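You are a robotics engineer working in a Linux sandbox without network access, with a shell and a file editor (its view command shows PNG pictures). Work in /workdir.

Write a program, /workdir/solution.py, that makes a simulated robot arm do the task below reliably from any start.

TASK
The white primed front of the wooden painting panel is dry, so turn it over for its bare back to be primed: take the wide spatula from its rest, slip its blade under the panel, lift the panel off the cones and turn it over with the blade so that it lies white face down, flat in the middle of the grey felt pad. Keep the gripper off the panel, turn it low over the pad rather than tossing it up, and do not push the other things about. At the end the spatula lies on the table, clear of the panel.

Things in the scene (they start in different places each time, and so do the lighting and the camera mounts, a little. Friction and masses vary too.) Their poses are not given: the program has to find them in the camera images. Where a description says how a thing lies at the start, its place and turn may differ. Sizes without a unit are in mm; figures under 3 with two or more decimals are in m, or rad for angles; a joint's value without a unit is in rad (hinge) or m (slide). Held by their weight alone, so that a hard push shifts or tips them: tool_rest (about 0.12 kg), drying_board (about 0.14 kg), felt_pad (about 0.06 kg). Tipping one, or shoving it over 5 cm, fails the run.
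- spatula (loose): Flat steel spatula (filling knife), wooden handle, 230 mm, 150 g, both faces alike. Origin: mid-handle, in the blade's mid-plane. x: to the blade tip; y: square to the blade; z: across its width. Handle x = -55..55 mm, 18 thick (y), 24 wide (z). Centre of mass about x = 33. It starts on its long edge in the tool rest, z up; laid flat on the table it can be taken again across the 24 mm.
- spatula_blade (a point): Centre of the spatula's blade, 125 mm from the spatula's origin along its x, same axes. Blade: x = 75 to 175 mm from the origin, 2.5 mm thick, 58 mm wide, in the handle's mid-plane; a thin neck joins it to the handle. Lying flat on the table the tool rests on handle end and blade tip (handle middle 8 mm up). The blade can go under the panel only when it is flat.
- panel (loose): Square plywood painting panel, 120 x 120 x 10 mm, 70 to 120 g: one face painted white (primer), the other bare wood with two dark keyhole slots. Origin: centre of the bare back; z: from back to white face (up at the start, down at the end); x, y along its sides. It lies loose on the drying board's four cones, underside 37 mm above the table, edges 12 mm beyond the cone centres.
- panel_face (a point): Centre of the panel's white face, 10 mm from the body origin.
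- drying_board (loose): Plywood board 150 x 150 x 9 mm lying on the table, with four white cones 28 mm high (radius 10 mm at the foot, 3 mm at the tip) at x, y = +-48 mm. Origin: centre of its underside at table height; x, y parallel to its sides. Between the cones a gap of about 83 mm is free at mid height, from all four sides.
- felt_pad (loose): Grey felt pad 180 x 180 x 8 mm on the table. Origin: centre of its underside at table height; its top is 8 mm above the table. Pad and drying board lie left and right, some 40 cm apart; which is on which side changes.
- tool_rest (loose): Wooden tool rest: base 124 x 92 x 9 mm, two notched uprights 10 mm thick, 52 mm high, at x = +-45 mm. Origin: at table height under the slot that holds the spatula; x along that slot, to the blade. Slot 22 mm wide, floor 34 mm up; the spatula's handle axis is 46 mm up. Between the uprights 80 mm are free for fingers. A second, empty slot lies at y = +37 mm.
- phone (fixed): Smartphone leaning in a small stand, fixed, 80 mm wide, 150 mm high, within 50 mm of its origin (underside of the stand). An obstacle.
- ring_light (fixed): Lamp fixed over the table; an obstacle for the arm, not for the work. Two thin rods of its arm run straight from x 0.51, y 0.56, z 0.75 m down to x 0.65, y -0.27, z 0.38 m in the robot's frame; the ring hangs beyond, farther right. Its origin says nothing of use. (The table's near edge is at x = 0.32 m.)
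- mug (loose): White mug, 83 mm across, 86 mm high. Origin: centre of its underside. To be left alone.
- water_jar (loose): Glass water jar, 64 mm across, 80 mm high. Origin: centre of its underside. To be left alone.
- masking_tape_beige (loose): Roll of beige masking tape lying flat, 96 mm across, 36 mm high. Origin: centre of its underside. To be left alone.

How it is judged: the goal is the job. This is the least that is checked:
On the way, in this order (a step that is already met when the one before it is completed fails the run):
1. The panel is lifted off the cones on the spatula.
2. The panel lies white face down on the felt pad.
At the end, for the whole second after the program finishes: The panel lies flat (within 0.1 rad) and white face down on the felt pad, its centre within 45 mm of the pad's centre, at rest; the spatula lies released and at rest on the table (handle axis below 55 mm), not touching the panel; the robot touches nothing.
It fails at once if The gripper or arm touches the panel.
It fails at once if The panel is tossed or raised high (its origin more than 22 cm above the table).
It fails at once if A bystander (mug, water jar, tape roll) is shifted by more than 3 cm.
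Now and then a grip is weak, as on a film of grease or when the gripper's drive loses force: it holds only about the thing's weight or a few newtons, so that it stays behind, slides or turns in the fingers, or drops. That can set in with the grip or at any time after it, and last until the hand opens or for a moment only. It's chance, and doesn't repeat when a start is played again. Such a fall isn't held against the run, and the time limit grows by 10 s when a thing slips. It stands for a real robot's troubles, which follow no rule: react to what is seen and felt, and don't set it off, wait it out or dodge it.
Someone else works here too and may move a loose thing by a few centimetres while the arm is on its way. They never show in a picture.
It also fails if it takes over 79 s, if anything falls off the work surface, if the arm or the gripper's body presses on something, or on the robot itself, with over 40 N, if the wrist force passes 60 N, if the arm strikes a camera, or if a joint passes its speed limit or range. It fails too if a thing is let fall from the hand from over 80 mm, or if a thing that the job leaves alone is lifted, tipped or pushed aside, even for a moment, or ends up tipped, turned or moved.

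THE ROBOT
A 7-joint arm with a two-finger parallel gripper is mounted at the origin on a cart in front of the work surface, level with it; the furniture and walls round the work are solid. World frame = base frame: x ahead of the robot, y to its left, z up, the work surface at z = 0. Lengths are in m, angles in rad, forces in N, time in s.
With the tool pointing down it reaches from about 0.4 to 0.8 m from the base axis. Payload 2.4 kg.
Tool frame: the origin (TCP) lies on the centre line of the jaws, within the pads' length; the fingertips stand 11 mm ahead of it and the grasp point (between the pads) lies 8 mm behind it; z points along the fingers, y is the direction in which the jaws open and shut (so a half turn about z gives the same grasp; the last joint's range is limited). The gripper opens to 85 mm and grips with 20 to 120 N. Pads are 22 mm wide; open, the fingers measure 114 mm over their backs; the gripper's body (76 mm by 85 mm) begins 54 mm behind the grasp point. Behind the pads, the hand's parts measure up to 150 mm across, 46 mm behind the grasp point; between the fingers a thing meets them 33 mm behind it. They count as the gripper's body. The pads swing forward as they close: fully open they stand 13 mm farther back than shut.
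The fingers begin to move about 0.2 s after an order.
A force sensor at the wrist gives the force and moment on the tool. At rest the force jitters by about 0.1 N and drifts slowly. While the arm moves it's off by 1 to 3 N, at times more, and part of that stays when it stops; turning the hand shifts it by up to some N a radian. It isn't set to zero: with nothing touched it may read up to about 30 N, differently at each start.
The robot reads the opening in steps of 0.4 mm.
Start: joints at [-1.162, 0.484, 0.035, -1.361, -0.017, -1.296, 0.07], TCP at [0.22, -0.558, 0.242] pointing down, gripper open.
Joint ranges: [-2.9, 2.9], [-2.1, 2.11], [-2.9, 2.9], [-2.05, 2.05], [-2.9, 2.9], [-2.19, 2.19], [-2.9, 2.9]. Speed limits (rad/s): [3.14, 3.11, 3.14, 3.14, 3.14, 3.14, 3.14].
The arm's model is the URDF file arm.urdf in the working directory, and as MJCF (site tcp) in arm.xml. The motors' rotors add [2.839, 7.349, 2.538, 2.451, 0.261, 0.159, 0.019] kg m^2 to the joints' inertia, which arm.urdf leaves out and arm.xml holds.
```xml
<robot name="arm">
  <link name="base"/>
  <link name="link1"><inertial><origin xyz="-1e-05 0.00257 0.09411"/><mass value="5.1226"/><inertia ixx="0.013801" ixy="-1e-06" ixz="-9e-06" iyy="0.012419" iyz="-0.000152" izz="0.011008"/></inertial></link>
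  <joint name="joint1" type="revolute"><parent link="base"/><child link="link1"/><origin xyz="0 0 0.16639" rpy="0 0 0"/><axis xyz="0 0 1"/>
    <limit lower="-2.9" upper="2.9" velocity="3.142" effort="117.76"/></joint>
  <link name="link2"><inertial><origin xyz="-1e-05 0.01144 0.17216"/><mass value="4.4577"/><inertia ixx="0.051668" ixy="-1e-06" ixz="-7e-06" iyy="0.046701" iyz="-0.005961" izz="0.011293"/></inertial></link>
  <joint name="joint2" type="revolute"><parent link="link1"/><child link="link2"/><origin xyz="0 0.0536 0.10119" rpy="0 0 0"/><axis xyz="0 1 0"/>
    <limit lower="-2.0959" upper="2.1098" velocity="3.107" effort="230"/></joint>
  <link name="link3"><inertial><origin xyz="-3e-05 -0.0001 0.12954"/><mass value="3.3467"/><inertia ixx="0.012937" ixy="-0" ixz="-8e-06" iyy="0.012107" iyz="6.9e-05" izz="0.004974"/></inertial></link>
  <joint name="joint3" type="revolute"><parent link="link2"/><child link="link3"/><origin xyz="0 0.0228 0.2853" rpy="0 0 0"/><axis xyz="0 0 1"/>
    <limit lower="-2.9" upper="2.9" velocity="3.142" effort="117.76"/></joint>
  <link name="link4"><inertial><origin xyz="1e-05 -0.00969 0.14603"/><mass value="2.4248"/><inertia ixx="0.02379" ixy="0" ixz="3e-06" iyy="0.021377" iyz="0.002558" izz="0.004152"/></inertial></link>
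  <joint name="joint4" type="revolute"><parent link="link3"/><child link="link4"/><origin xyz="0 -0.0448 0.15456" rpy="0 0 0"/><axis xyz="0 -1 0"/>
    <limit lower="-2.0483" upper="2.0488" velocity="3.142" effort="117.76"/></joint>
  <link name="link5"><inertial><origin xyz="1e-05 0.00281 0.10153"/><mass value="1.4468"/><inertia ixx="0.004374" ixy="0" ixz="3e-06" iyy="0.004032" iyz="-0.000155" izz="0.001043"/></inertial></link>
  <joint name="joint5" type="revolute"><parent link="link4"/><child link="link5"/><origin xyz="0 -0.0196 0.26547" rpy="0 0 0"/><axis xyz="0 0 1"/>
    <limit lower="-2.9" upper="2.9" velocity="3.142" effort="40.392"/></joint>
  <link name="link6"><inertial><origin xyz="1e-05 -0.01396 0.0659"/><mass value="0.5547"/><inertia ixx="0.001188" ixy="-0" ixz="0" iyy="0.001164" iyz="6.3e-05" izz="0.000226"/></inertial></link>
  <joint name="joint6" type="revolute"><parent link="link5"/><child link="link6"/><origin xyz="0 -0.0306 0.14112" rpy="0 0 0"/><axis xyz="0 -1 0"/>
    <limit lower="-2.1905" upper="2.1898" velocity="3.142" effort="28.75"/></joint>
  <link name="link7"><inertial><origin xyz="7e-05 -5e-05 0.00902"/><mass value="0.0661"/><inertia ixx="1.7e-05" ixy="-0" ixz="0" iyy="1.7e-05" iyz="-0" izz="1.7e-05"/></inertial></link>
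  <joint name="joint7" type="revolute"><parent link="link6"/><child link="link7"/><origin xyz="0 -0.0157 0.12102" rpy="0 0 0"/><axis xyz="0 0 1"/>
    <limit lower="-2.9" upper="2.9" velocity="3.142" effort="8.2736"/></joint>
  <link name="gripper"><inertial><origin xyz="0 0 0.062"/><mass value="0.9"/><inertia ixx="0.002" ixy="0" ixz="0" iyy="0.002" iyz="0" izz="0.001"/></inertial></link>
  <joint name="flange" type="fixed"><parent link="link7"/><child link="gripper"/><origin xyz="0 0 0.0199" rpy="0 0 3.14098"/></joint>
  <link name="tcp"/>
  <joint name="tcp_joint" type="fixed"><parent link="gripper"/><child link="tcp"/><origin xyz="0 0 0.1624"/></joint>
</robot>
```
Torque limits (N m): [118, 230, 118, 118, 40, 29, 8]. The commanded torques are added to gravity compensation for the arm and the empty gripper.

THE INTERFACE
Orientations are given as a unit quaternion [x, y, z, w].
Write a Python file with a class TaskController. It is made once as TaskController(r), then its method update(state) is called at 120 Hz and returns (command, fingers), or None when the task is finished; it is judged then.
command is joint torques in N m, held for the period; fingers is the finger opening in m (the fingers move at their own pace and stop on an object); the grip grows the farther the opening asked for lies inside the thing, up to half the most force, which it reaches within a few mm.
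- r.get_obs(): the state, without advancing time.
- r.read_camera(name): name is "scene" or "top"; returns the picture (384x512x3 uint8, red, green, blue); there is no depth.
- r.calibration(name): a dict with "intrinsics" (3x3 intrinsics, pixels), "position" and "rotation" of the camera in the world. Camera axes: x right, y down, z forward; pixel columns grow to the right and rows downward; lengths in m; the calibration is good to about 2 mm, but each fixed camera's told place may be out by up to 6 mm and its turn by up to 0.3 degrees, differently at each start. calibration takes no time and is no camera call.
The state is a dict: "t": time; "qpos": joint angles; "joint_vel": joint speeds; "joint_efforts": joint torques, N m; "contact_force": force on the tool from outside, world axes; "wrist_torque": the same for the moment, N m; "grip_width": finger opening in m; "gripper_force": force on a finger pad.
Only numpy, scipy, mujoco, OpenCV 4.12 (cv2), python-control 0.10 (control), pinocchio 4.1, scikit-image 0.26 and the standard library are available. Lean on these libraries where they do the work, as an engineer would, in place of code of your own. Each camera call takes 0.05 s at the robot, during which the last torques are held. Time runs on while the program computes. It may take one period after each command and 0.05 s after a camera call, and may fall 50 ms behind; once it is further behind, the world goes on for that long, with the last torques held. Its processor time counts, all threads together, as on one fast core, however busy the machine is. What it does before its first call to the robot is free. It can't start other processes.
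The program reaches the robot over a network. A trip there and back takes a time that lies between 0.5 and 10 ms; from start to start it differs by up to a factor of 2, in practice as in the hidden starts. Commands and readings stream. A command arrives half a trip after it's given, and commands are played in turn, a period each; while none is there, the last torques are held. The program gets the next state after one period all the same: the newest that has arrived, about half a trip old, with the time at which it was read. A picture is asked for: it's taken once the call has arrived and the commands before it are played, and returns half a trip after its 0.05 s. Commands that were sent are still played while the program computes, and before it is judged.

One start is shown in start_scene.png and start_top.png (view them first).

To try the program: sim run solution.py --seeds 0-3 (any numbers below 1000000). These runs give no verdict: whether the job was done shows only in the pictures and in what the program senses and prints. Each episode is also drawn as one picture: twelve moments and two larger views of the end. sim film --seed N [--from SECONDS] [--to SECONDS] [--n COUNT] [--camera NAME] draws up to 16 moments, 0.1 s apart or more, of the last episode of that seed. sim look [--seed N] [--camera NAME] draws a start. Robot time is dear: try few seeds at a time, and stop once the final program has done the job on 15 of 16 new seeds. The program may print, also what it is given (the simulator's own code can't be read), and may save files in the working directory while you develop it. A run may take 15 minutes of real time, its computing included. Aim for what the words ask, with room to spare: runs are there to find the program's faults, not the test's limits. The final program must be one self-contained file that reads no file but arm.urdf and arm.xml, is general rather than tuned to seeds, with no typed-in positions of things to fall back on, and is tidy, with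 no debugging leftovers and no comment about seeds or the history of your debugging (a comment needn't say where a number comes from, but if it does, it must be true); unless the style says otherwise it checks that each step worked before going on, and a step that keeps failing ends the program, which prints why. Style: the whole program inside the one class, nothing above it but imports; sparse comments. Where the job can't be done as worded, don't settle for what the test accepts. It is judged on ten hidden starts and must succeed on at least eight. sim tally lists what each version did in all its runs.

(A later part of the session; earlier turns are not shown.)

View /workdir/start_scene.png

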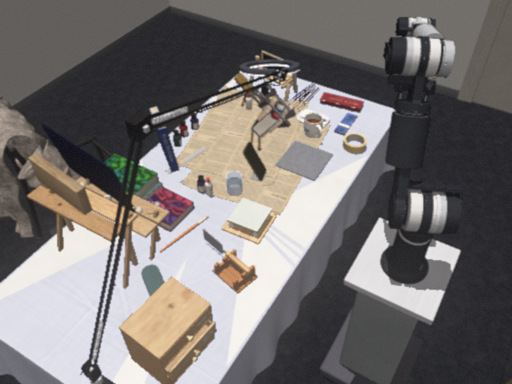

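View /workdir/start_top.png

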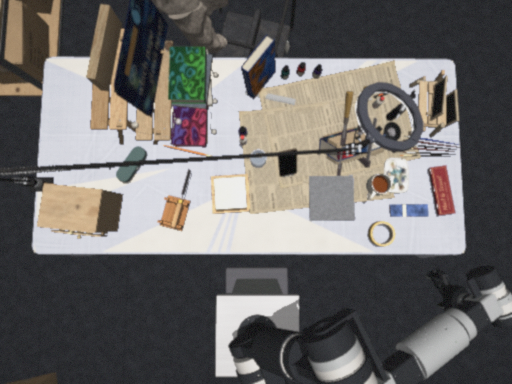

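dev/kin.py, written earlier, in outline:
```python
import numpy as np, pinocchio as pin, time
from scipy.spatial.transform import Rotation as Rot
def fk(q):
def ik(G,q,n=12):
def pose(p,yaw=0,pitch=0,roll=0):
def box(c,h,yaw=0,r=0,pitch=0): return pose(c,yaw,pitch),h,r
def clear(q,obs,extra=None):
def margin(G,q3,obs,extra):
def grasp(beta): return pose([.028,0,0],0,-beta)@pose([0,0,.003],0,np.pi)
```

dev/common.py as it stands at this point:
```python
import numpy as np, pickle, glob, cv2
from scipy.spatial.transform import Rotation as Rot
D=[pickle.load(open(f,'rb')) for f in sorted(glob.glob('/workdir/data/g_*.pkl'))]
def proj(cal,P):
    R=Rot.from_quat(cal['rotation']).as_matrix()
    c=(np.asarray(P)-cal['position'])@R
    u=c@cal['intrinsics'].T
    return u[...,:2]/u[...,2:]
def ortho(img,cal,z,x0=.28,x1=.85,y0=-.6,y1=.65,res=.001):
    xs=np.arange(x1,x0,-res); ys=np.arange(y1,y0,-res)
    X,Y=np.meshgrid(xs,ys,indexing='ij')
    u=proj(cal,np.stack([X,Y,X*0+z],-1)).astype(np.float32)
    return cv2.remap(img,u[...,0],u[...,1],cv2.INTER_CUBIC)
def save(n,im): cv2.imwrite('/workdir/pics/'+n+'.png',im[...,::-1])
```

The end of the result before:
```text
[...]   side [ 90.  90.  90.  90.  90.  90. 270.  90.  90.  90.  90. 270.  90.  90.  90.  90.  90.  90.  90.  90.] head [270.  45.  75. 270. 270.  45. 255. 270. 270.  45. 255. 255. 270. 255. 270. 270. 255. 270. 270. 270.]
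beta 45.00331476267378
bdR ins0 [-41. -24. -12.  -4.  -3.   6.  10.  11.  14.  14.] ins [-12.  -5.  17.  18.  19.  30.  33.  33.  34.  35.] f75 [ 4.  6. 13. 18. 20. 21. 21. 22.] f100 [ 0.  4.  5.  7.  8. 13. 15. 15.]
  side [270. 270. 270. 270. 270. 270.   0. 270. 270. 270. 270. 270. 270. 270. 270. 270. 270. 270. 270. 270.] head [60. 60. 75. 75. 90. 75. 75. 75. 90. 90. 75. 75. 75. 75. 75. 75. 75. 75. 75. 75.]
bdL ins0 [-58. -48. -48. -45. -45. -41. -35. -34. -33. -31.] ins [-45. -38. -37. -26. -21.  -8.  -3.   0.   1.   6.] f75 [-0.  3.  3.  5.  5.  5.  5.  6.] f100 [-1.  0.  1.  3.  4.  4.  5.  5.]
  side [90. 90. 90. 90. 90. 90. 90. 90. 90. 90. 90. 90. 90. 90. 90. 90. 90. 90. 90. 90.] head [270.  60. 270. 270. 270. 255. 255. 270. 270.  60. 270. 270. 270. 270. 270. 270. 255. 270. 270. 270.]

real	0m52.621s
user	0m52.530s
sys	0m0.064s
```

```bash
cd /workdir/dev; cat > kin2.py <<'E'
from kin import *
rng=np.random.default_rng(0);Q3=np.array([-1.3,-.9,-.45,0,.45,.9,1.3])
np.set_printoptions(precision=0,suppress=True,linewidth=220)
g=grasp(0)
H,q3=[a.ravel() for a in np.meshgrid(np.radians(np.arange(0,360,15)),Q3,indexing='ij')]
print(np.arange(0,360,15.))
for pd in [(.43,-.18),(.54,-.18),(.43,-.31),(.54,-.31),(.48,-.25),(.43,.12),(.56,.12),(.43,.25),(.56,.25)]:
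  print(pd)
  for tm in(50,62,75):
    tm=np.radians(tm);obs=FIX+[box([.46,.43,0],[.065,.05,.06]),box([.42,-.47,0],[.045,.045,.036]),box([.5,pd[1]-.4*np.sign(pd[1]),0],[.055,.055,.037])]
    G=np.stack([pose([*pd[:2],.008],H)@pose([-.065+du,0,z],0,t)@pose([-.175-s,0,0])@g for t,s,z,du in[(0,.01,.1,0),(.2,.01,.006,0),(.6,.03,0,0),(tm,.075,0,0),(tm,.075,.01,.07)]],1)
    M,_=margin(G,q3,obs,ex(g,SPAT));print(np.maximum(M.reshape(24,-1).max(1)*1000,-99))
E
OMP_NUM_THREADS=1 python kin2.py
```

```text
[  0.  15.  30.  45.  60.  75.  90. 105. 120. 135. 150. 165. 180. 195. 210. 225. 240. 255. 270. 285. 300. 315. 330. 345.]
(0.43, -0.18)
[-25.  -2.  26.  48.  46.   8.   4.  -9. -42. -46. -59. -71. -56. -52. -48. -23.  24.  38.  38.  14.  -4. -25. -40. -39.]
[-25.  -2.  26.  48.  46.   8.   4.  -9. -42. -46. -59. -78. -56. -52. -48. -23.  24.  38.  25.  -2. -27. -40. -49. -39.]
[-25.  -2.  26.  48.  46.   8.   4. -15. -90. -99. -73. -78. -56. -52. -48. -23.  24.  38.  12. -12. -47. -70. -82. -71.]
(0.54, -0.18)
[-41. -31. -21. -11.   2. -11. -44. -26. -74. -99. -99. -94. -60. -60. -60. -54. -35.   0.  -5. -14. -40. -59. -64. -54.]
[-20.   5.  15.  25.  10. -11. -44. -26. -74. -99. -99. -94. -60. -60. -60. -54. -35.   0.   5. -17. -54. -67. -52. -51.]
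[-61. -15.  29.  41.  10. -11. -44. -28. -74. -99. -99. -94. -60. -60. -60. -54. -35.   0.   8. -23. -65. -81. -94. -90.]
(0.43, -0.31)
[  6.  23.  41.  11. -14. -22. -21. -22. -44. -45. -59. -89. -99. -66. -68. -43.   7.  41.  37.  20.  -4.  -5.  -7.  -5.]
[-34. -24.  -2.  11. -14. -22. -21. -22. -44. -45. -68. -89. -99. -66. -68. -43.   7.  41.  27.   2. -21. -33. -48. -43.]
[-79. -74. -17.  11. -14. -22. -21. -56. -93. -45. -68. -89. -99. -66. -68. -43.   7.  41.   9. -24. -49. -63. -69. -77.]
(0.54, -0.31)
[-69. -67. -58. -42. -22. -29. -49. -49. -74. -99. -99. -99. -99. -99. -81. -65. -52. -50.   2.  -2. -21. -36. -49. -55.]
[-69. -60. -52. -34. -14. -29. -49. -49. -74. -99. -99. -99. -99. -99. -73. -65. -52. -50.   2.  -2. -21. -43. -64. -73.]
[-99. -94. -58. -38. -14. -29. -49. -49. -74. -99. -99. -99. -99. -99. -73. -65. -52. -50.   2. -16. -69. -99. -99. -99.]
(0.48, -0.25)
[-24. -16.  -4.  14.   7.   0. -14. -45. -45. -63. -99. -99. -90. -54. -58. -55. -36.  10.  14.   4. -22. -41. -43. -35.]
[-46. -30.  -8.  11.   7.   0. -14. -45. -45. -63. -99. -99. -90. -54. -58. -55. -36.  10.  14.  -0. -32. -57. -67. -66.]
[-76. -42.   3.  23.   7.   0. -14. -45. -62. -73. -99. -99. -90. -54. -58. -55. -36.  10.  14. -10. -40. -70. -74. -78.]
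(0.43, 0.12)
[-44. -56. -45. -25.   2.  26.  37.  12.  -0. -40. -29. -25. -34. -25.   3.  21.  30. -14. -15.  19.  43.  22.  -2. -23.]
[-44. -56. -45. -25.   2.  26.  37.  12.  -7. -40. -29. -50. -34. -33. -26. -13.   6. -14. -15.  19.  27.  10.  -9. -37.]
[-60. -56. -45. -25.   2.  26.  37.  12.  -7. -40. -83. -99. -81. -81. -67. -43. -12. -14. -15.  19.  28.   4. -26. -52.]
(0.56, 0.12)
[  6.   9.  23.  42.  47.  32. -18. -50. -45. -59. -60. -60. -60. -60. -60. -59. -25.  20.   4. -14.  -6.  26.  17.  11.]
[-27. -19.  -1.  14.  45.  32. -18. -50. -45. -59. -60. -60. -60. -60. -60. -59. -25.   4. -19. -14.  -6.  -9.  -3. -15.]
[-78. -93. -65. -36.  -4.  32. -18. -50. -45. -59. -60. -68. -60. -60. -60. -59. -25.  18. -16. -14. -12. -12. -12. -47.]
(0.43, 0.25)
[ -8. -18. -25. -18.   0.  26.  47.  54.  35.   1.   3. -25. -34. -25.   3.  -6. -33. -38. -38. -24.   3.  36.  46.  15.]
[-21. -32. -25. -18.   0.  26.  47.  54.  35.   1.   3. -25. -34. -25.  -8.  -6. -33. -38. -38. -24.   3.  36.  28.  -3.]
[-46. -56. -54. -32.  -3.  -4.   9.  36.  35.   1.   3. -60. -86. -55. -56. -43. -33. -38. -38. -24.   3.  33.   8. -21.]
(0.56, 0.25)
[ 21.   8.  19.  36.  61.  52.  21.  -3. -34. -59. -60. -60. -60. -63. -74. -63. -25. -18. -29. -34. -33. -17.  -7.  25.]
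[-27. -33. -37. -14.  25.  52.  20.  -3. -34. -59. -60. -60. -60. -63. -74. -63. -25. -18. -29. -34. -33. -17.  -7.   5.]
[-82. -99. -99. -95. -35.  -3.   7.  -3. -34. -59. -60. -60. -60. -71. -74. -63. -25. -18. -29. -34. -33. -17.  -7. -24.]
```

```bash
cd /workdir/dev; cat > flipsim.py <<'E'
import mujoco, numpy as np
from scipy.spatial.transform import Rotation as Rot
from scipy.interpolate import PchipInterpolator
def run(mub,muf,err,keys,mass=.1):
    xml=f'''<mujoco><option timestep=".001" cone="elliptic" impratio="5" integrator="implicitfast"/><default><geom solref=".005 1" friction=".01"/></default><worldbody><geom type="plane" size="1 1 .1" friction=".6"/>
    <body pos="0 0 .004"><freejoint/><geom type="box" size=".09 .09 .004" mass=".06" friction="{muf}"/></body>
    <body name="m" mocap="true"/><body name="b"><freejoint/><geom type="box" pos="-.05 0 -.00125" size=".05 .029 .00125" mass="2" friction="{mub}"/><geom type="box" pos="-.175 0 -.00125" size=".055 .012 .009" mass="1"/></body>
    <body><freejoint/><geom type="box" pos="0 0 .005" size=".06 .06 .005" mass="{mass}"/></body></worldbody><equality><weld body1="m" body2="b" solref=".004 1"/></equality></mujoco>'''
    m=mujoco.MjModel.from_xml_string(xml);d=mujoco.MjData(m)
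    k=np.array(keys);f=PchipInterpolator(k[:,0],k[:,1:])
    def ps(t):
        u,z,th=f(np.clip(t,0,k[-1,0]));return np.array([u-.065,0,z+.008]),np.array([np.cos(th/2),0,np.sin(th/2),0])
    p,q=ps(0);d.qpos[7:10]=p;d.qpos[14:17]=p+[-.05+err,.006,0];d.qpos[17:21]=[1,0,0,.02]
    while d.time<k[-1,0]+1:
        d.mocap_pos[0],d.mocap_quat[0]=ps(d.time);mujoco.mj_step(m,d)
    R=d.xmat[4].reshape(3,3)
    return int((d.qpos[14]-d.qpos[0])*1000) if R[2,2]<-.99 else 999
def K(tm,S):
    c,s=np.cos,np.sin
    return [(0,-.01,.05,0),(.8,-.012,.008,.17),(1.6,-.016,.011,.6),(2.3,-.04*c(.5*(.6+tm)),.04*s(.5*(.6+tm)),.5*(.6+tm)),(3,-S*c(tm),S*s(tm),tm),(3.6,-S*c(1.3),S*s(1.3)+.002,tm),(4.4,.022,S,tm)]
for tm,S in((.87,.075),(1.0,.075),(1.0,.055),(1.2,.07)):
    print(tm,S)
    for muf in(.3,.45,.7,1.):
        print(' felt',muf,[[run(mub,muf,e,K(tm,S)) for e in(-.01,.01)] for mub in(.15,.3,.6,1.)])
E
time python flipsim.py
cat > vis.py <<'E'
from common import *
import time, itertools
cv2.setNumThreads(1)
class V:
    WHITE=((0,0,0),(.12,.14,.45)); GREY=((0,0,-.55),(.1,.13,.5)); WOOD=((.15,.4,-.2),(.16,.17,.9)); ORANGE=((.46,.5,-.6),(.16,.25,.9))
    def __init__(s):
        part=lambda x0,x1,y0,y1,z0,z1,sign=None,colour=None,rim=0:dict(box=np.array([[x0,y0,z0],[x1,y1,z1]])/1e3,sign=sign,colour=colour,rim=rim)
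        handle=part(-55,55,-8,8,-11,11,None,s.WOOD);blade=part(75,175,-1,1,-29,29)
        s.models=dict(
          pad=[part(-90,90,-90,90,0,8,(-1,0,0),s.GREY)],
          panel=[part(-60,60,-60,60,9,10,(0,0,1),s.WHITE)],
          board=[part(-75,75,-75,75,0,9,None,s.WOOD,1)],
          stack=[part(-75,75,-75,75,0,9,None,s.WOOD,1),part(-60,60,-60,60,46,47,(0,0,1),s.WHITE)],
          rest=[part(-62,62,-27.5,64.5,-46,-37,(1,0,-1),s.ORANGE),handle,blade],
          spatula=[handle,blade])
    def view(s,imgs,cal):
        L=np.log(np.mean(imgs,0,dtype=np.float32)+12)
        white=np.percentile(L[::4,::4,1],97)
        R=Rot.from_quat(cal['rotation']).as_matrix()
        v=dict(K=cal['intrinsics']@R.T,p=np.array(cal['position']),col=np.dstack([L[...,0]-L[...,1],L[...,1]-L[...,2],L[...,1]-white]),free=np.ones(L.shape[:2],np.float32))
        v['grad']=[[cv2.Sobel(cv2.GaussianBlur(L,(0,0),sg),-1,a,1-a,ksize=1)*(sg+.6)*1.25 for a in(1,0)] for sg in(1.3,.6)]
        return v
    def pix(s,v,T,P):
        M=v['K']@np.concatenate([T[:,:3,:3],T[:,:3,3:]-v['p'][:,None]],2)
        u=(M.reshape(-1,4).astype(np.float32)@np.c_[P,np.ones(len(P))].T.astype(np.float32)).reshape(len(T),3,-1)
        return u[:,0]/u[:,2],u[:,1]/u[:,2]
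    def outline(s,v,T,box,step):
        C=np.array(list(itertools.product(*box.T)))
        u=np.stack(s.pix(v,T[None],C),-1)[0]
        h=C[cv2.convexHull(u,clockwise=False,returnPoints=False)[:,0]]
        P,Dv=[],[]
        for a,b in zip(h,np.roll(h,-1,0)):
            n=int(np.linalg.norm(b-a)/step+.3)
            P+=[a+(b-a)*(i+.5)/n for i in range(n)];Dv+=[(b-a)/np.linalg.norm(b-a)]*n
        return np.array(P),np.array(Dv)
    def colour(s,name,T,views):
        tot=0
        for v in views:
          for p in s.models[name]:
            if p['colour'] is None: continue
            g=np.array(list(itertools.product((.06,.35,.65,.94) if p['rim'] else(.2,.4,.6,.8),repeat=2)))
            if p['rim']: g=g[abs(g-.5).max(1)>.4]
            P=p['box'][0]+np.c_[g,np.ones(len(g))]*(p['box'][1]-p['box'][0])
            x,y=s.pix(v,T,P);mu,sd=np.float32(p['colour'])
            tot=tot+np.exp(-.5*(((cv2.remap(v['col'],x,y,1)-mu)/sd)**2@np.ones(3,np.float32))).mean(1)
        return tot/len(views)/sum(p['colour'] is not None for p in s.models[name])
    def edges(s,name,T,views,fine):
        tot=n=0
        for v in views:
            for p in s.models[name]:
                P,Dv=s.outline(v,T[len(T)//2],p['box'],.007 if fine else .016)
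                x,y=s.pix(v,T,P);x2,y2=s.pix(v,T,P+.004*Dv);nx,ny=y-y2,x2-x;l=np.hypot(nx,ny)+1e-6
                gx,gy=[cv2.remap(g,x,y,1) for g in v['grad'][fine]]
                d=gx*(nx/l)[...,None]+gy*(ny/l)[...,None]
                e=np.sqrt(d*d@np.full(3,.5,np.float32)) if p['sign'] is None else d@np.float32(p['sign'])
                tot=tot+(e/(abs(e)+.2)).sum(1);n+=len(P)
        return tot/n
    def pose(s,X,z):
        T=np.tile(np.eye(4),(len(X),1,1));T[:,:2,3]=X[:,:2];T[:,2,3]=z;c,n=np.cos(X[:,2]),np.sin(X[:,2]);T[:,0,0]=T[:,1,1]=c;T[:,1,0]=n;T[:,0,1]=-n;return T
    def refine(s,name,x,z,views,steps=(.003,.0015,.0007)):
        G=np.array(list(itertools.product(range(-2,3),repeat=3)))
        for st in steps:
            X=x+G*[st,st,st*8];sc=s.edges(name,s.pose(X,z),views,1);x=X[sc.argmax()]
        return x,sc.max()
    def find(s,name,z,views,span):
        xy=np.array(list(itertools.product(np.arange(.34,.68,.008),np.arange(-.55,.56,.008))))
        T=s.pose(np.c_[xy,xy[:,0]*0],z);c=s.colour(name,T,views[:1])
        xy=xy[np.argsort(-c)[:500]];best=[]
        for yaw in np.arange(-span,span,.1):
            X=np.c_[xy,np.full(len(xy),yaw)];T=s.pose(X,z)
            sc=s.edges(name,T,views[:1],0)+.5*s.colour(name,T,views[:1]);best.append((sc.max(),*X[sc.argmax()]))
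        return np.array(max(best)[1:]),max(best)[0]
if __name__=='__main__':
    v=V();tiles=[];np.set_printoptions(precision=1,suppress=True,linewidth=200);ALL=[]
    for i,d in enumerate(D):
        t=time.time();vs=[v.view(d[n],d[n+'_cal']) for n in('top','scene')];res={};txt=''
        for name,z,span in(('pad',0,.79),('stack',0,.79),('rest',.046,3.14)):
            x,sc=v.find(name,z,vs,span);res[name]=x;txt+=' %.2f'%sc
        t=time.time()-t
        im=[cv2.resize(d[n][0],None,fx=3,fy=3,interpolation=cv2.INTER_CUBIC) for n in('top','scene')];out={}
        for name,src,z in(('pad','pad',0),('panel','stack',.037),('board','stack',0),('rest','rest',.046),('spatula','rest',.046)):
            r=[v.refine(name,res[src],z,[w]) for w in vs];txt+=' |%s %s %.2f %.2f'%(name[:3],(r[1][0]-r[0][0])*[1e3,1e3,57],r[0][1],r[1][1]);out[name]=r
            for w,m,(x,_) in zip(vs,im,r):
                for p in v.models[name]:
                    T=v.pose(x[None],z);P,_=v.outline(w,T[0],p['box'],.007)
                    for a,b in zip(*[c[0] for c in v.pix(w,T,P)]): cv2.circle(m,(int(a*3+1.5),int(b*3+1.5)),1,(255,0,0) if name!='spatula' else (0,0,255),-1)
        print(i,'%.2f'%t,txt);ALL.append(out)
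        tiles.append(im[0][440:760,380:1120])
    pickle.dump(ALL,open('poses.pkl','wb'))
    for k in range(2): save('o%d'%k,np.vstack([np.hstack(tiles[12*k+3*i:12*k+3*i+3]) for i in range(4)]))
E
OMP_NUM_THREADS=1 python vis.py
```

```text
0.87 0.075
 felt 0.3 [[999, 999], [999, 999], [999, 999], [999, 20]]
 felt 0.45 [[39, 34], [26, 25], [19, 23], [14, 11]]
 felt 0.7 [[29, 29], [17, 18], [11, 14], [6, 6]]
 felt 1.0 [[25, 27], [15, 17], [10, 13], [4, 9]]
1.0 0.075
 felt 0.3 [[999, 999], [999, 999], [999, 999], [999, 19]]
 felt 0.45 [[38, 33], [26, 22], [16, 18], [13, 11]]
 felt 0.7 [[29, 29], [18, 17], [11, 13], [8, 9]]
 felt 1.0 [[25, 28], [15, 17], [10, 13], [8, 10]]
1.0 0.055
 felt 0.3 [[999, 999], [999, 999], [999, 999], [999, 999]]
 felt 0.45 [[999, 999], [999, 999], [999, 999], [20, 17]]
 felt 0.7 [[29, 30], [19, 20], [12, 17], [12, 13]]
 felt 1.0 [[25, 28], [16, 17], [10, 16], [10, 14]]
1.2 0.07
 felt 0.3 [[999, 999], [999, 24], [23, 23], [22, 13]]
 felt 0.45 [[38, 33], [26, 20], [13, 15], [14, 11]]
 felt 0.7 [[30, 30], [18, 18], [11, 13], [11, 11]]
 felt 1.0 [[26, 28], [15, 17], [11, 13], [10, 11]]
0 0.60  1.07 0.93 1.14 |pad [ 4.6  3.  -0.3] 0.62 0.67 |pan [ 5.2  0.1 -0.3] 0.69 0.70 |boa [4.6 0.8 0. ] 0.47 0.51 |res [ 6.8 -2.2  1.7] 0.71 0.65 |spa [0.7 0.  0.7] 0.70 0.73
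1 0.55  1.18 0.89 0.99 |pad [-9.7  3.7 -1.4] 0.69 0.53 |pan [-6.7  7.4  2.1] 0.62 0.46 |boa [ 0.8 -7.5 -6.8] 0.49 0.42 |res [-11.3  -2.2   1. ] 0.72 0.61 |spa [-14.9   3.   -0. ] 0.72 0.66
2 0.44  1.16 0.91 1.10 |pad [-4.5 -8.9  0.6] 0.70 0.31 |pan [-9.  14.2  0. ] 0.66 0.70 |boa [-8.3 15.7 -1.7] 0.49 0.47 |res [-6.7  5.9  0.4] 0.71 0.60 |spa [-9.7  5.2  1. ] 0.70 0.65
3 0.54  1.09 0.89 1.02 |pad [5.2 4.4 0.3] 0.63 0.67 |pan [6.8 3.  0. ] 0.68 0.71 |boa [4.6 3.  0.6] 0.46 0.52 |res [6.  2.3 2.4] 0.72 0.67 |spa [3.  5.2 2.1] 0.73 0.73
4 0.70  0.97 0.86 1.11 |pad [5.3 0.  0.4] 0.54 0.64 |pan [10.5 -6.7  2.4] 0.61 0.65 |boa [11.3 -2.9  2.7] 0.50 0.50 |res [ 6.7 -3.   2.1] 0.72 0.64 |spa [1.5 2.3 1.4] 0.72 0.75
5 0.60  0.87 0.81 1.06 |pad [ 4.5 -4.5 -0. ] 0.42 0.54 |pan [3.  1.6 1.7] 0.59 0.38 |boa [1.5 0.  1. ] 0.48 0.44 |res [ 4.5 -3.8  1.7] 0.71 0.62 |spa [-7.5 -3.   3.4] 0.71 0.69
6 0.33  0.84 0.87 0.93 |pad [ 7.5  3.7 -0.3] 0.44 0.54 |pan [8.3 2.3 1. ] 0.64 0.60 |boa [ 6.8  3.8 -0.7] 0.53 0.51 |res [8.3 0.  1.7] 0.66 0.61 |spa [9.6 3.  0.7] 0.66 0.64
7 0.40  1.02 0.93 1.08 |pad [-8.2  7.5 -0.7] 0.56 0.55 |pan [-10.5   3.7   0.7] 0.65 0.57 |boa [-1.6 -5.3 -1.4] 0.56 0.48 |res [-4.4  0.8  1.3] 0.74 0.63 |spa [-12.7   5.3   1.4] 0.76 0.70
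8 0.45  0.90 0.94 1.13 |pad [ 9.7 -1.5  0.4] 0.53 0.63 |pan [ 8.9 -5.9 -0.4] 0.63 0.63 |boa [10.4 -3.   0.3] 0.54 0.45 |res [11.2 -5.2  2.1] 0.72 0.59 |spa [ 7.5 -3.   1. ] 0.71 0.66
9 0.36  1.05 0.93 1.06 |pad [-9.7  6.7  0. ] 0.59 0.67 |pan [-9.6  8.2  0.3] 0.64 0.67 |boa [ 2.3 -6.7 -2.7] 0.52 0.51 |res [-10.5   0.7   1.7] 0.72 0.67 |spa [-5.3  6.7  0. ] 0.73 0.73
10 0.35  1.06 0.83 0.98 |pad [-2.2  2.9 -0.3] 0.61 0.64 |pan [-0.8  2.2  0. ] 0.63 0.63 |boa [-1.5  2.9 -0. ] 0.44 0.43 |res [ 3.6 -2.9  1.4] 0.67 0.61 |spa [-6.   0.7  1.7] 0.65 0.65
11 0.37  1.09 0.96 1.06 |pad [3. 0. 0.] 0.63 0.67 |pan [4.4 2.2 0.4] 0.70 0.60 |boa [ 7.5  2.2 -2. ] 0.56 0.53 |res [3.1 1.4 0.4] 0.72 0.64 |spa [0.6 4.6 0. ] 0.71 0.64
12 0.40  1.10 0.85 1.04 |pad [  2.2 -10.4  -0.3] 0.60 0.64 |pan [ 0.  -6.6  1. ] 0.61 0.47 |boa [-2.2 -7.5 -0.7] 0.51 0.49 |res [ 2.9 -9.7  2. ] 0.71 0.63 |spa [-6.7  6.8 -3.1] 0.71 0.75
13 0.44  1.04 0.87 0.96 |pad [-6.8 -4.5  0. ] 0.59 0.65 |pan [-7.4 -1.6  0.3] 0.61 0.52 |boa [-6.   0.6  0.6] 0.48 0.53 |res [-4.5 -6.7  1.4] 0.67 0.56 |spa [-11.9  -3.7   1.7] 0.66 0.70
14 0.39  1.02 0.94 1.07 |pad [ 3.7  4.5 -0.7] 0.60 0.60 |pan [4.5 5.9 1. ] 0.62 0.41 |boa [ 4.6  5.3 -0.3] 0.54 0.46 |res [10.5 -3.8  3.1] 0.72 0.59 |spa [ 3.7  3.8 -0.7] 0.73 0.66
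15 0.41  0.79 0.83 0.94 |pad [-9.   4.5 -0.3] 0.40 0.53 |pan [-8.9  3.   0. ] 0.60 0.46 |boa [-5.9  0.7  0.4] 0.51 0.50 |res [-2.2 -0.8  0. ] 0.66 0.67 |spa [-5.9  6.  -2.1] 0.66 0.72
16 0.38  0.95 0.80 1.12 |pad [ 0.7 11.2 -1. ] 0.48 0.49 |pan [ 0.  13.4  1.4] 0.60 0.50 |boa [ 0.8 11.2 -2.4] 0.49 0.46 |res [ 4.5 10.4  1.5] 0.73 0.68 |spa [-0.7 15.7  0.6] 0.74 0.71
17 0.39  1.01 0.94 0.94 |pad [12.   0.1  0.3] 0.58 0.66 |pan [ 8.2  3.  -0.6] 0.72 0.50 |boa [9.7 2.2 1. ] 0.56 0.51 |res [ 8.9 -1.5  2.1] 0.65 0.64 |spa [6.  0.7 2.4] 0.69 0.72
18 0.38  0.99 0.91 1.08 |pad [-6.7 -1.5 -0.3] 0.57 0.62 |pan [-4.5 -1.5 -0.7] 0.67 0.67 |boa [-5.2 -1.5  0.4] 0.48 0.46 |res [-1.5 -3.7  1.3] 0.71 0.55 |spa [-8.2  3.   0. ] 0.71 0.67
19 0.35  1.06 0.80 0.93 |pad [-8.2 -4.5 -0.3] 0.57 0.64 |pan [-7.5 -1.5 -0.3] 0.53 0.45 |boa [-6.7 -3.   1. ] 0.43 0.47 |res [-3.7 -5.3  1.4] 0.68 0.66 |spa [-7.5 -1.5  0.7] 0.68 0.70
20 0.34  1.17 0.90 0.87 |pad [ 2.9 -0.8 -0.3] 0.69 0.73 |pan [ 0.8 -3.8  1.4] 0.70 0.58 |boa [ 4.5 -6.7  1.7] 0.52 0.51 |res [ 5.2 -2.3  0. ] 0.64 0.58 |spa [-4.4 -1.6  0.7] 0.60 0.71
21 0.35  1.04 0.90 0.92 |pad [ 0.  -5.2  0. ] 0.59 0.69 |pan [ 2.2 -3.8  0. ] 0.64 0.65 |boa [ 0.7 -3.8 -1. ] 0.56 0.53 |res [ 3.8 -7.5  0.7] 0.67 0.69 |spa [ 0.  -6.7  0.7] 0.66 0.75
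22 0.37  1.00 0.80 1.08 |pad [-12.    8.9  -0.4] 0.53 0.55 |pan [-10.4   9.   -0.7] 0.60 0.40 |boa [-11.9   7.5   0.4] 0.47 0.43 |res [-8.2  2.2  2.4] 0.74 0.60 |spa [-8.1  3.1  2. ] 0.73 0.61
23 0.34  1.07 0.88 1.09 |pad [-5.2  8.9 -0.3] 0.64 0.63 |pan [-7.4  7.6 -0.6] 0.63 0.51 |boa [-3.8 -7.5 -2.4] 0.52 0.49 |res [-1.5  0.8  1. ] 0.71 0.51 |spa [-6.7  5.9 -0.3] 0.71 0.59

real	0m26.365s
user	0m26.687s
sys	0m0.124s
```

View /workdir/pics/o0.png

View /workdir/pics/o1.png

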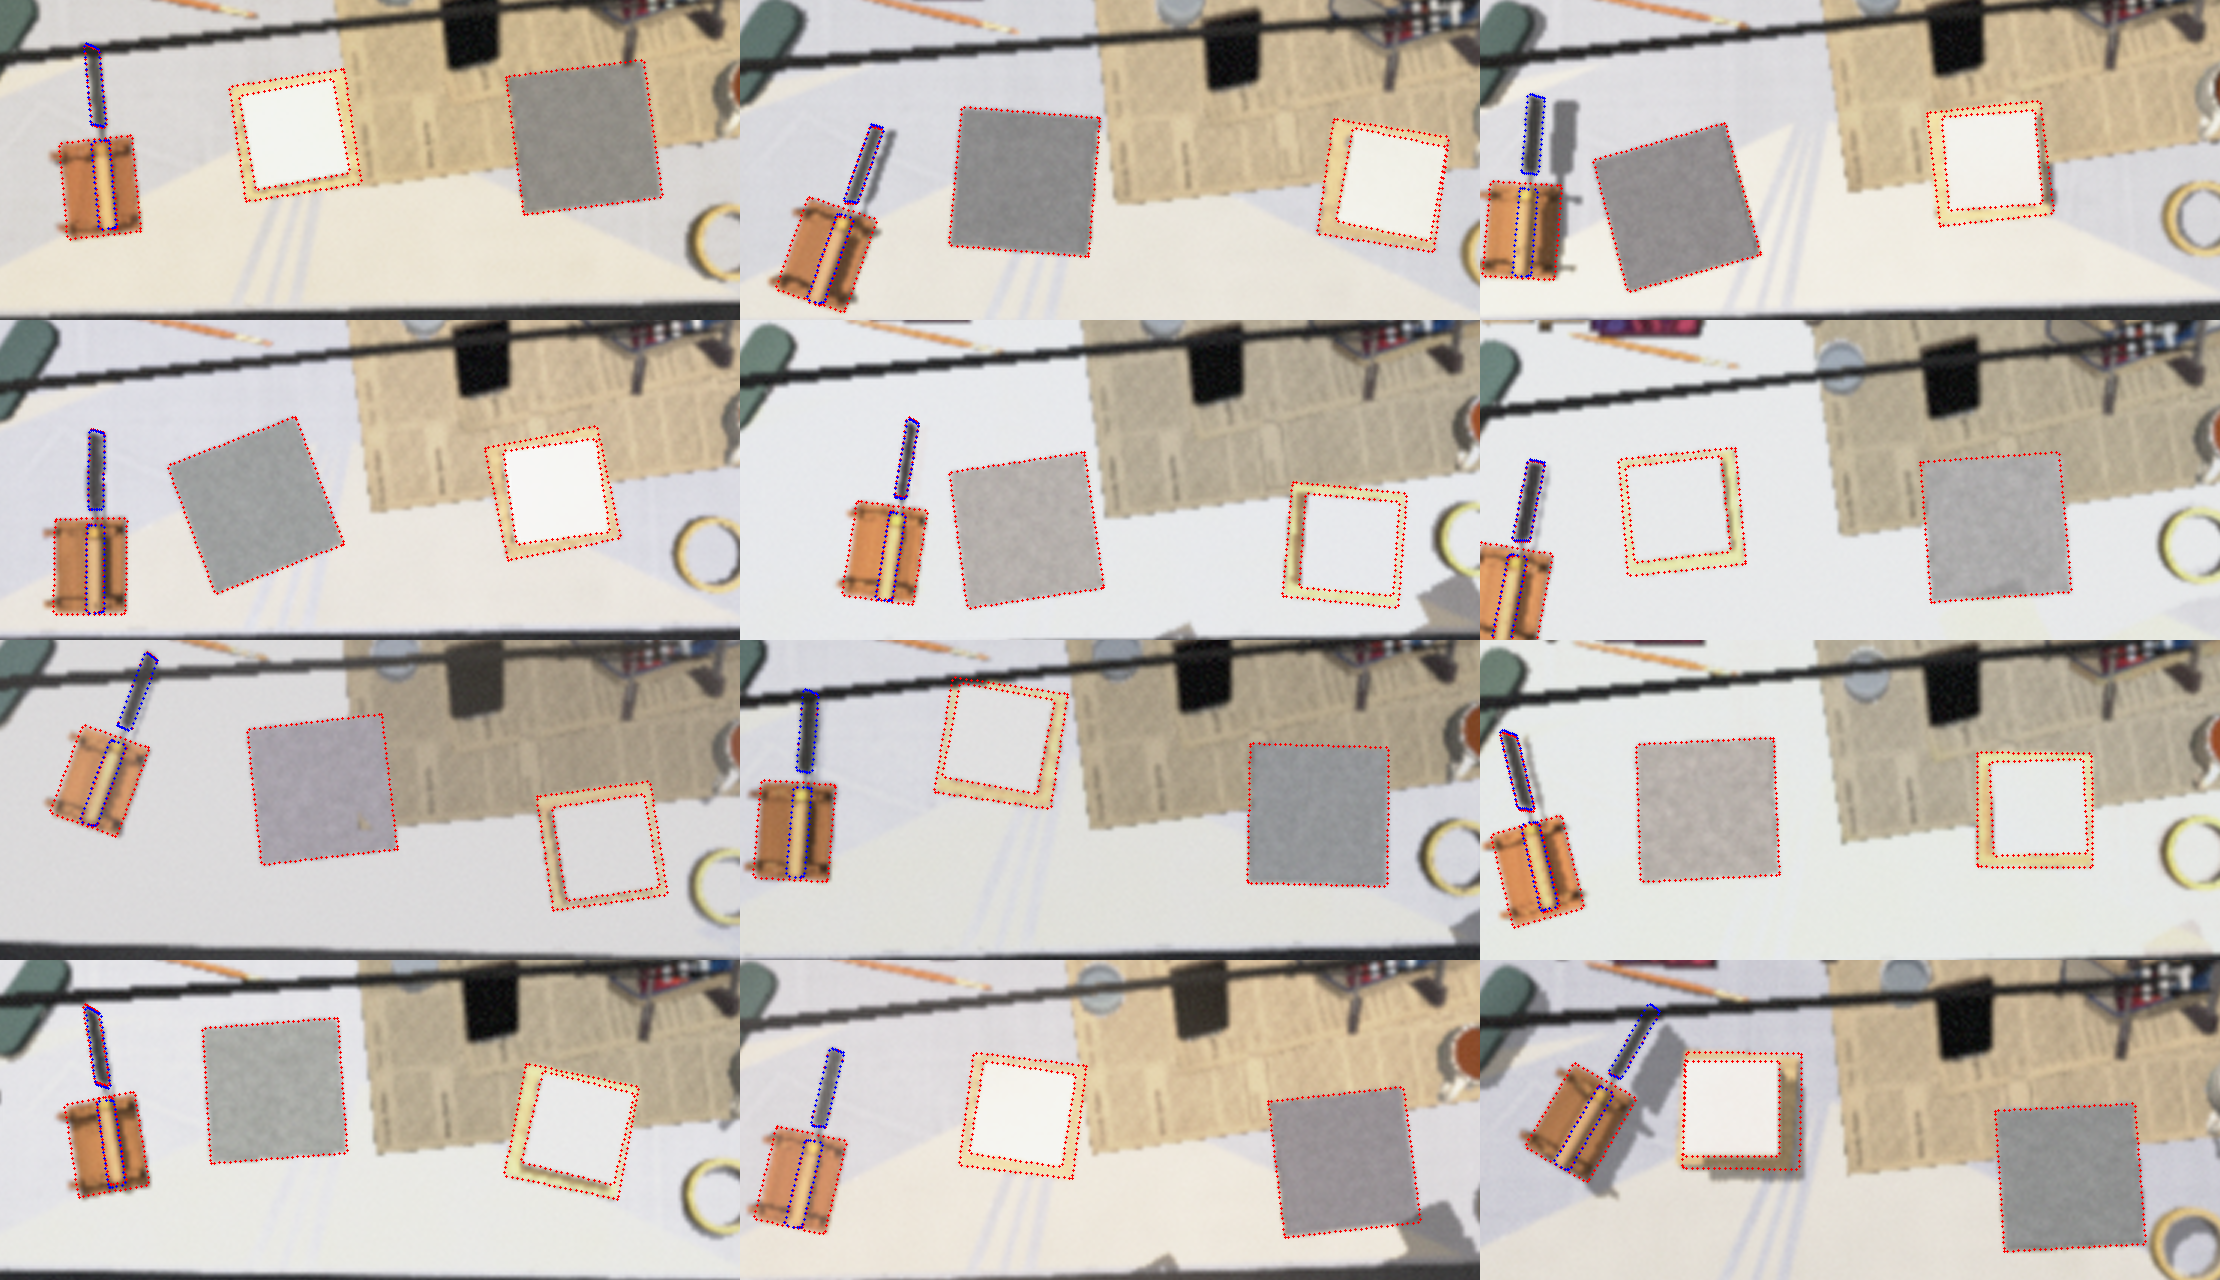

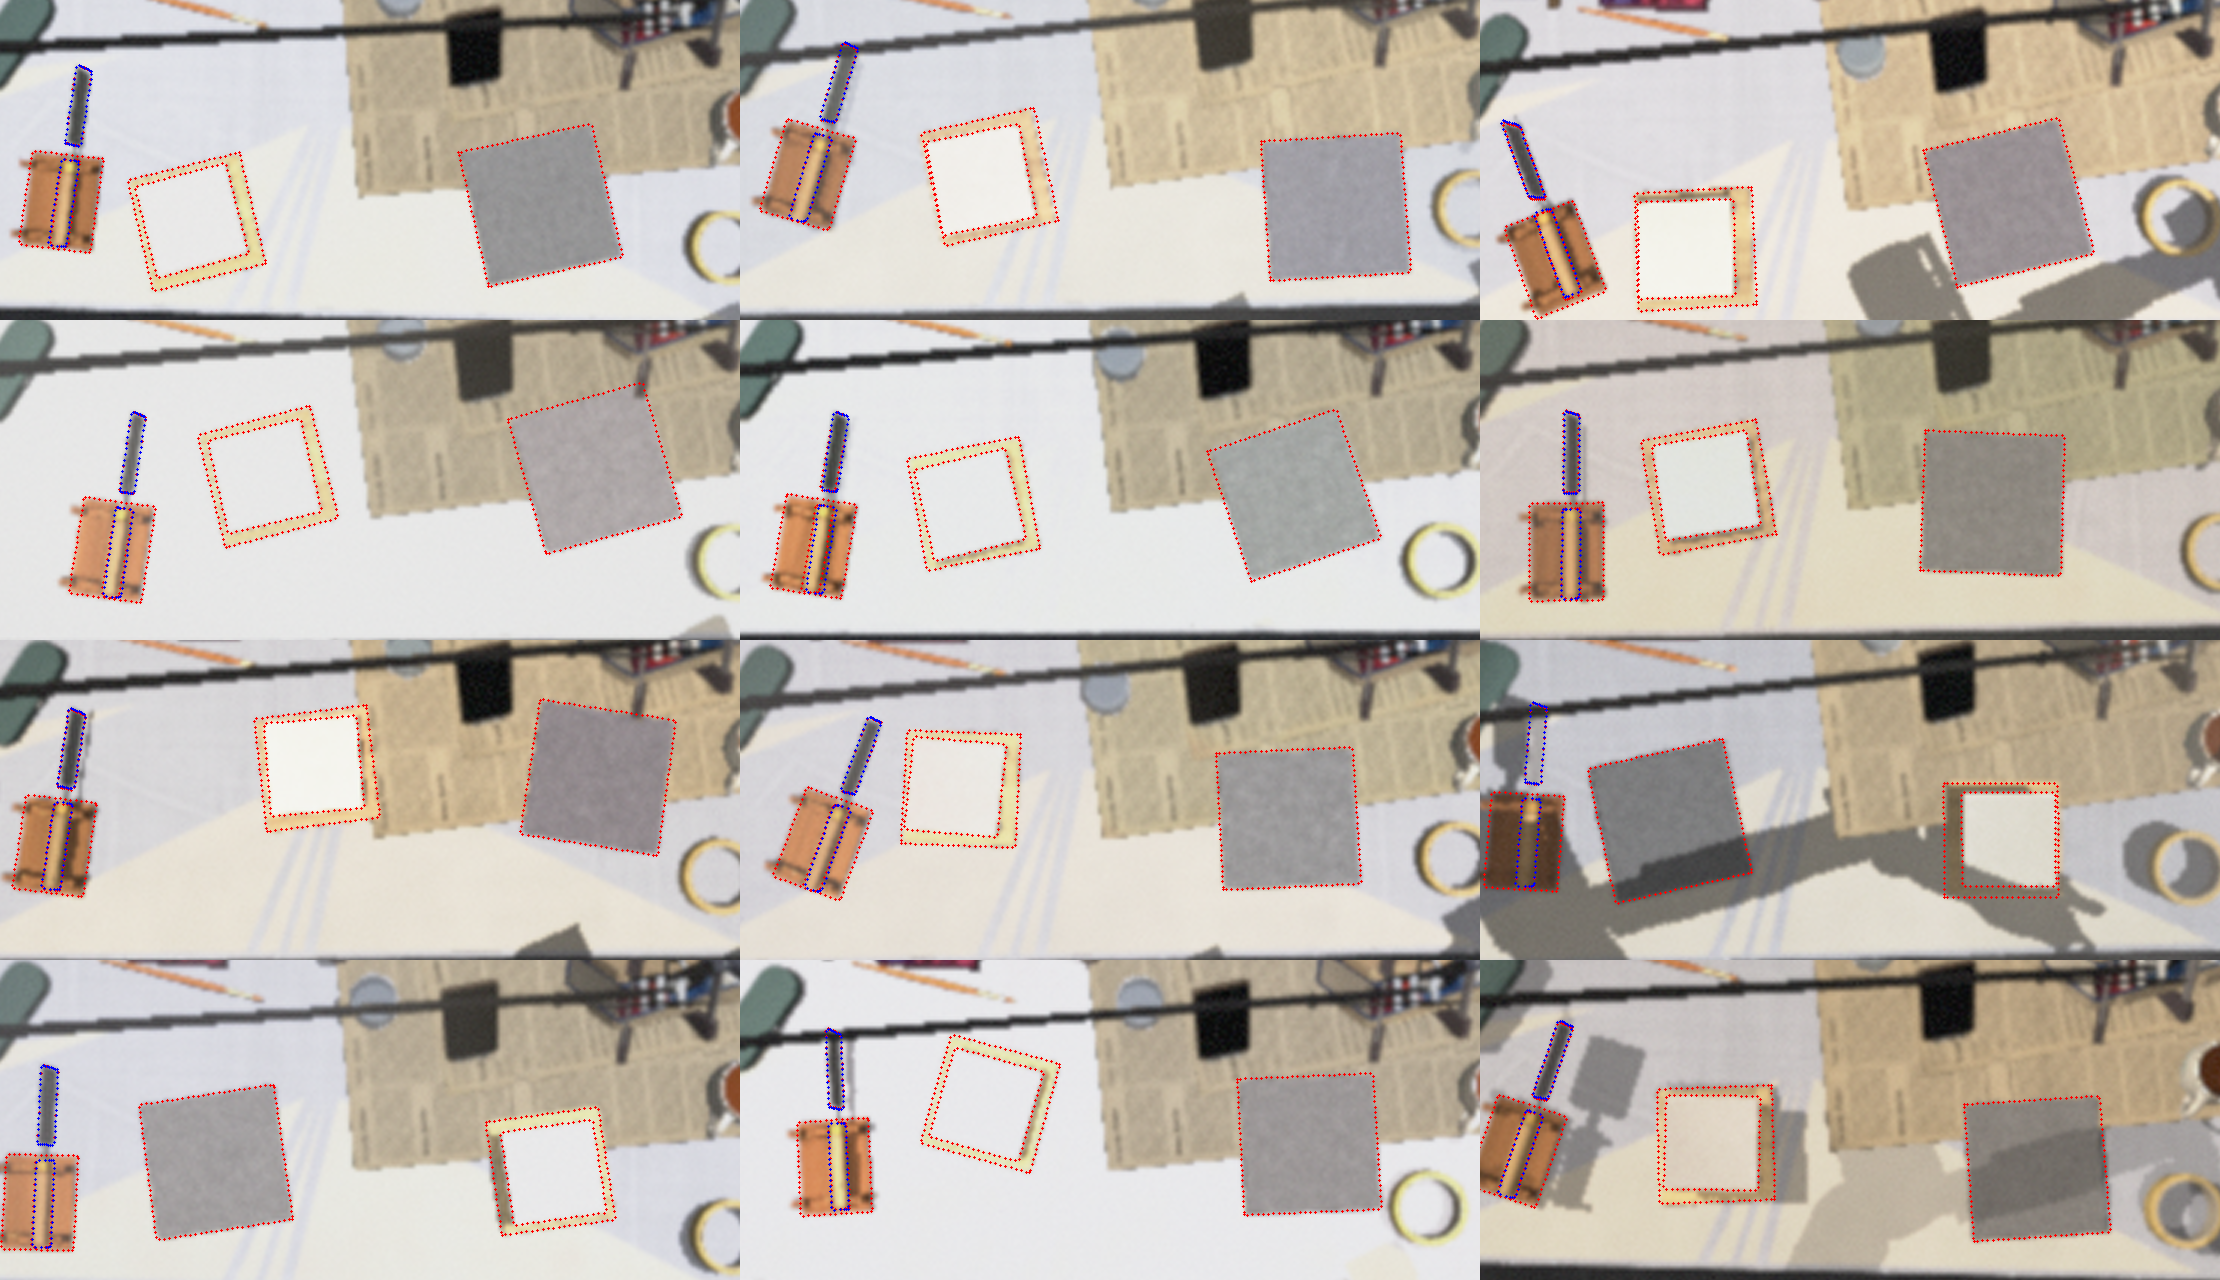

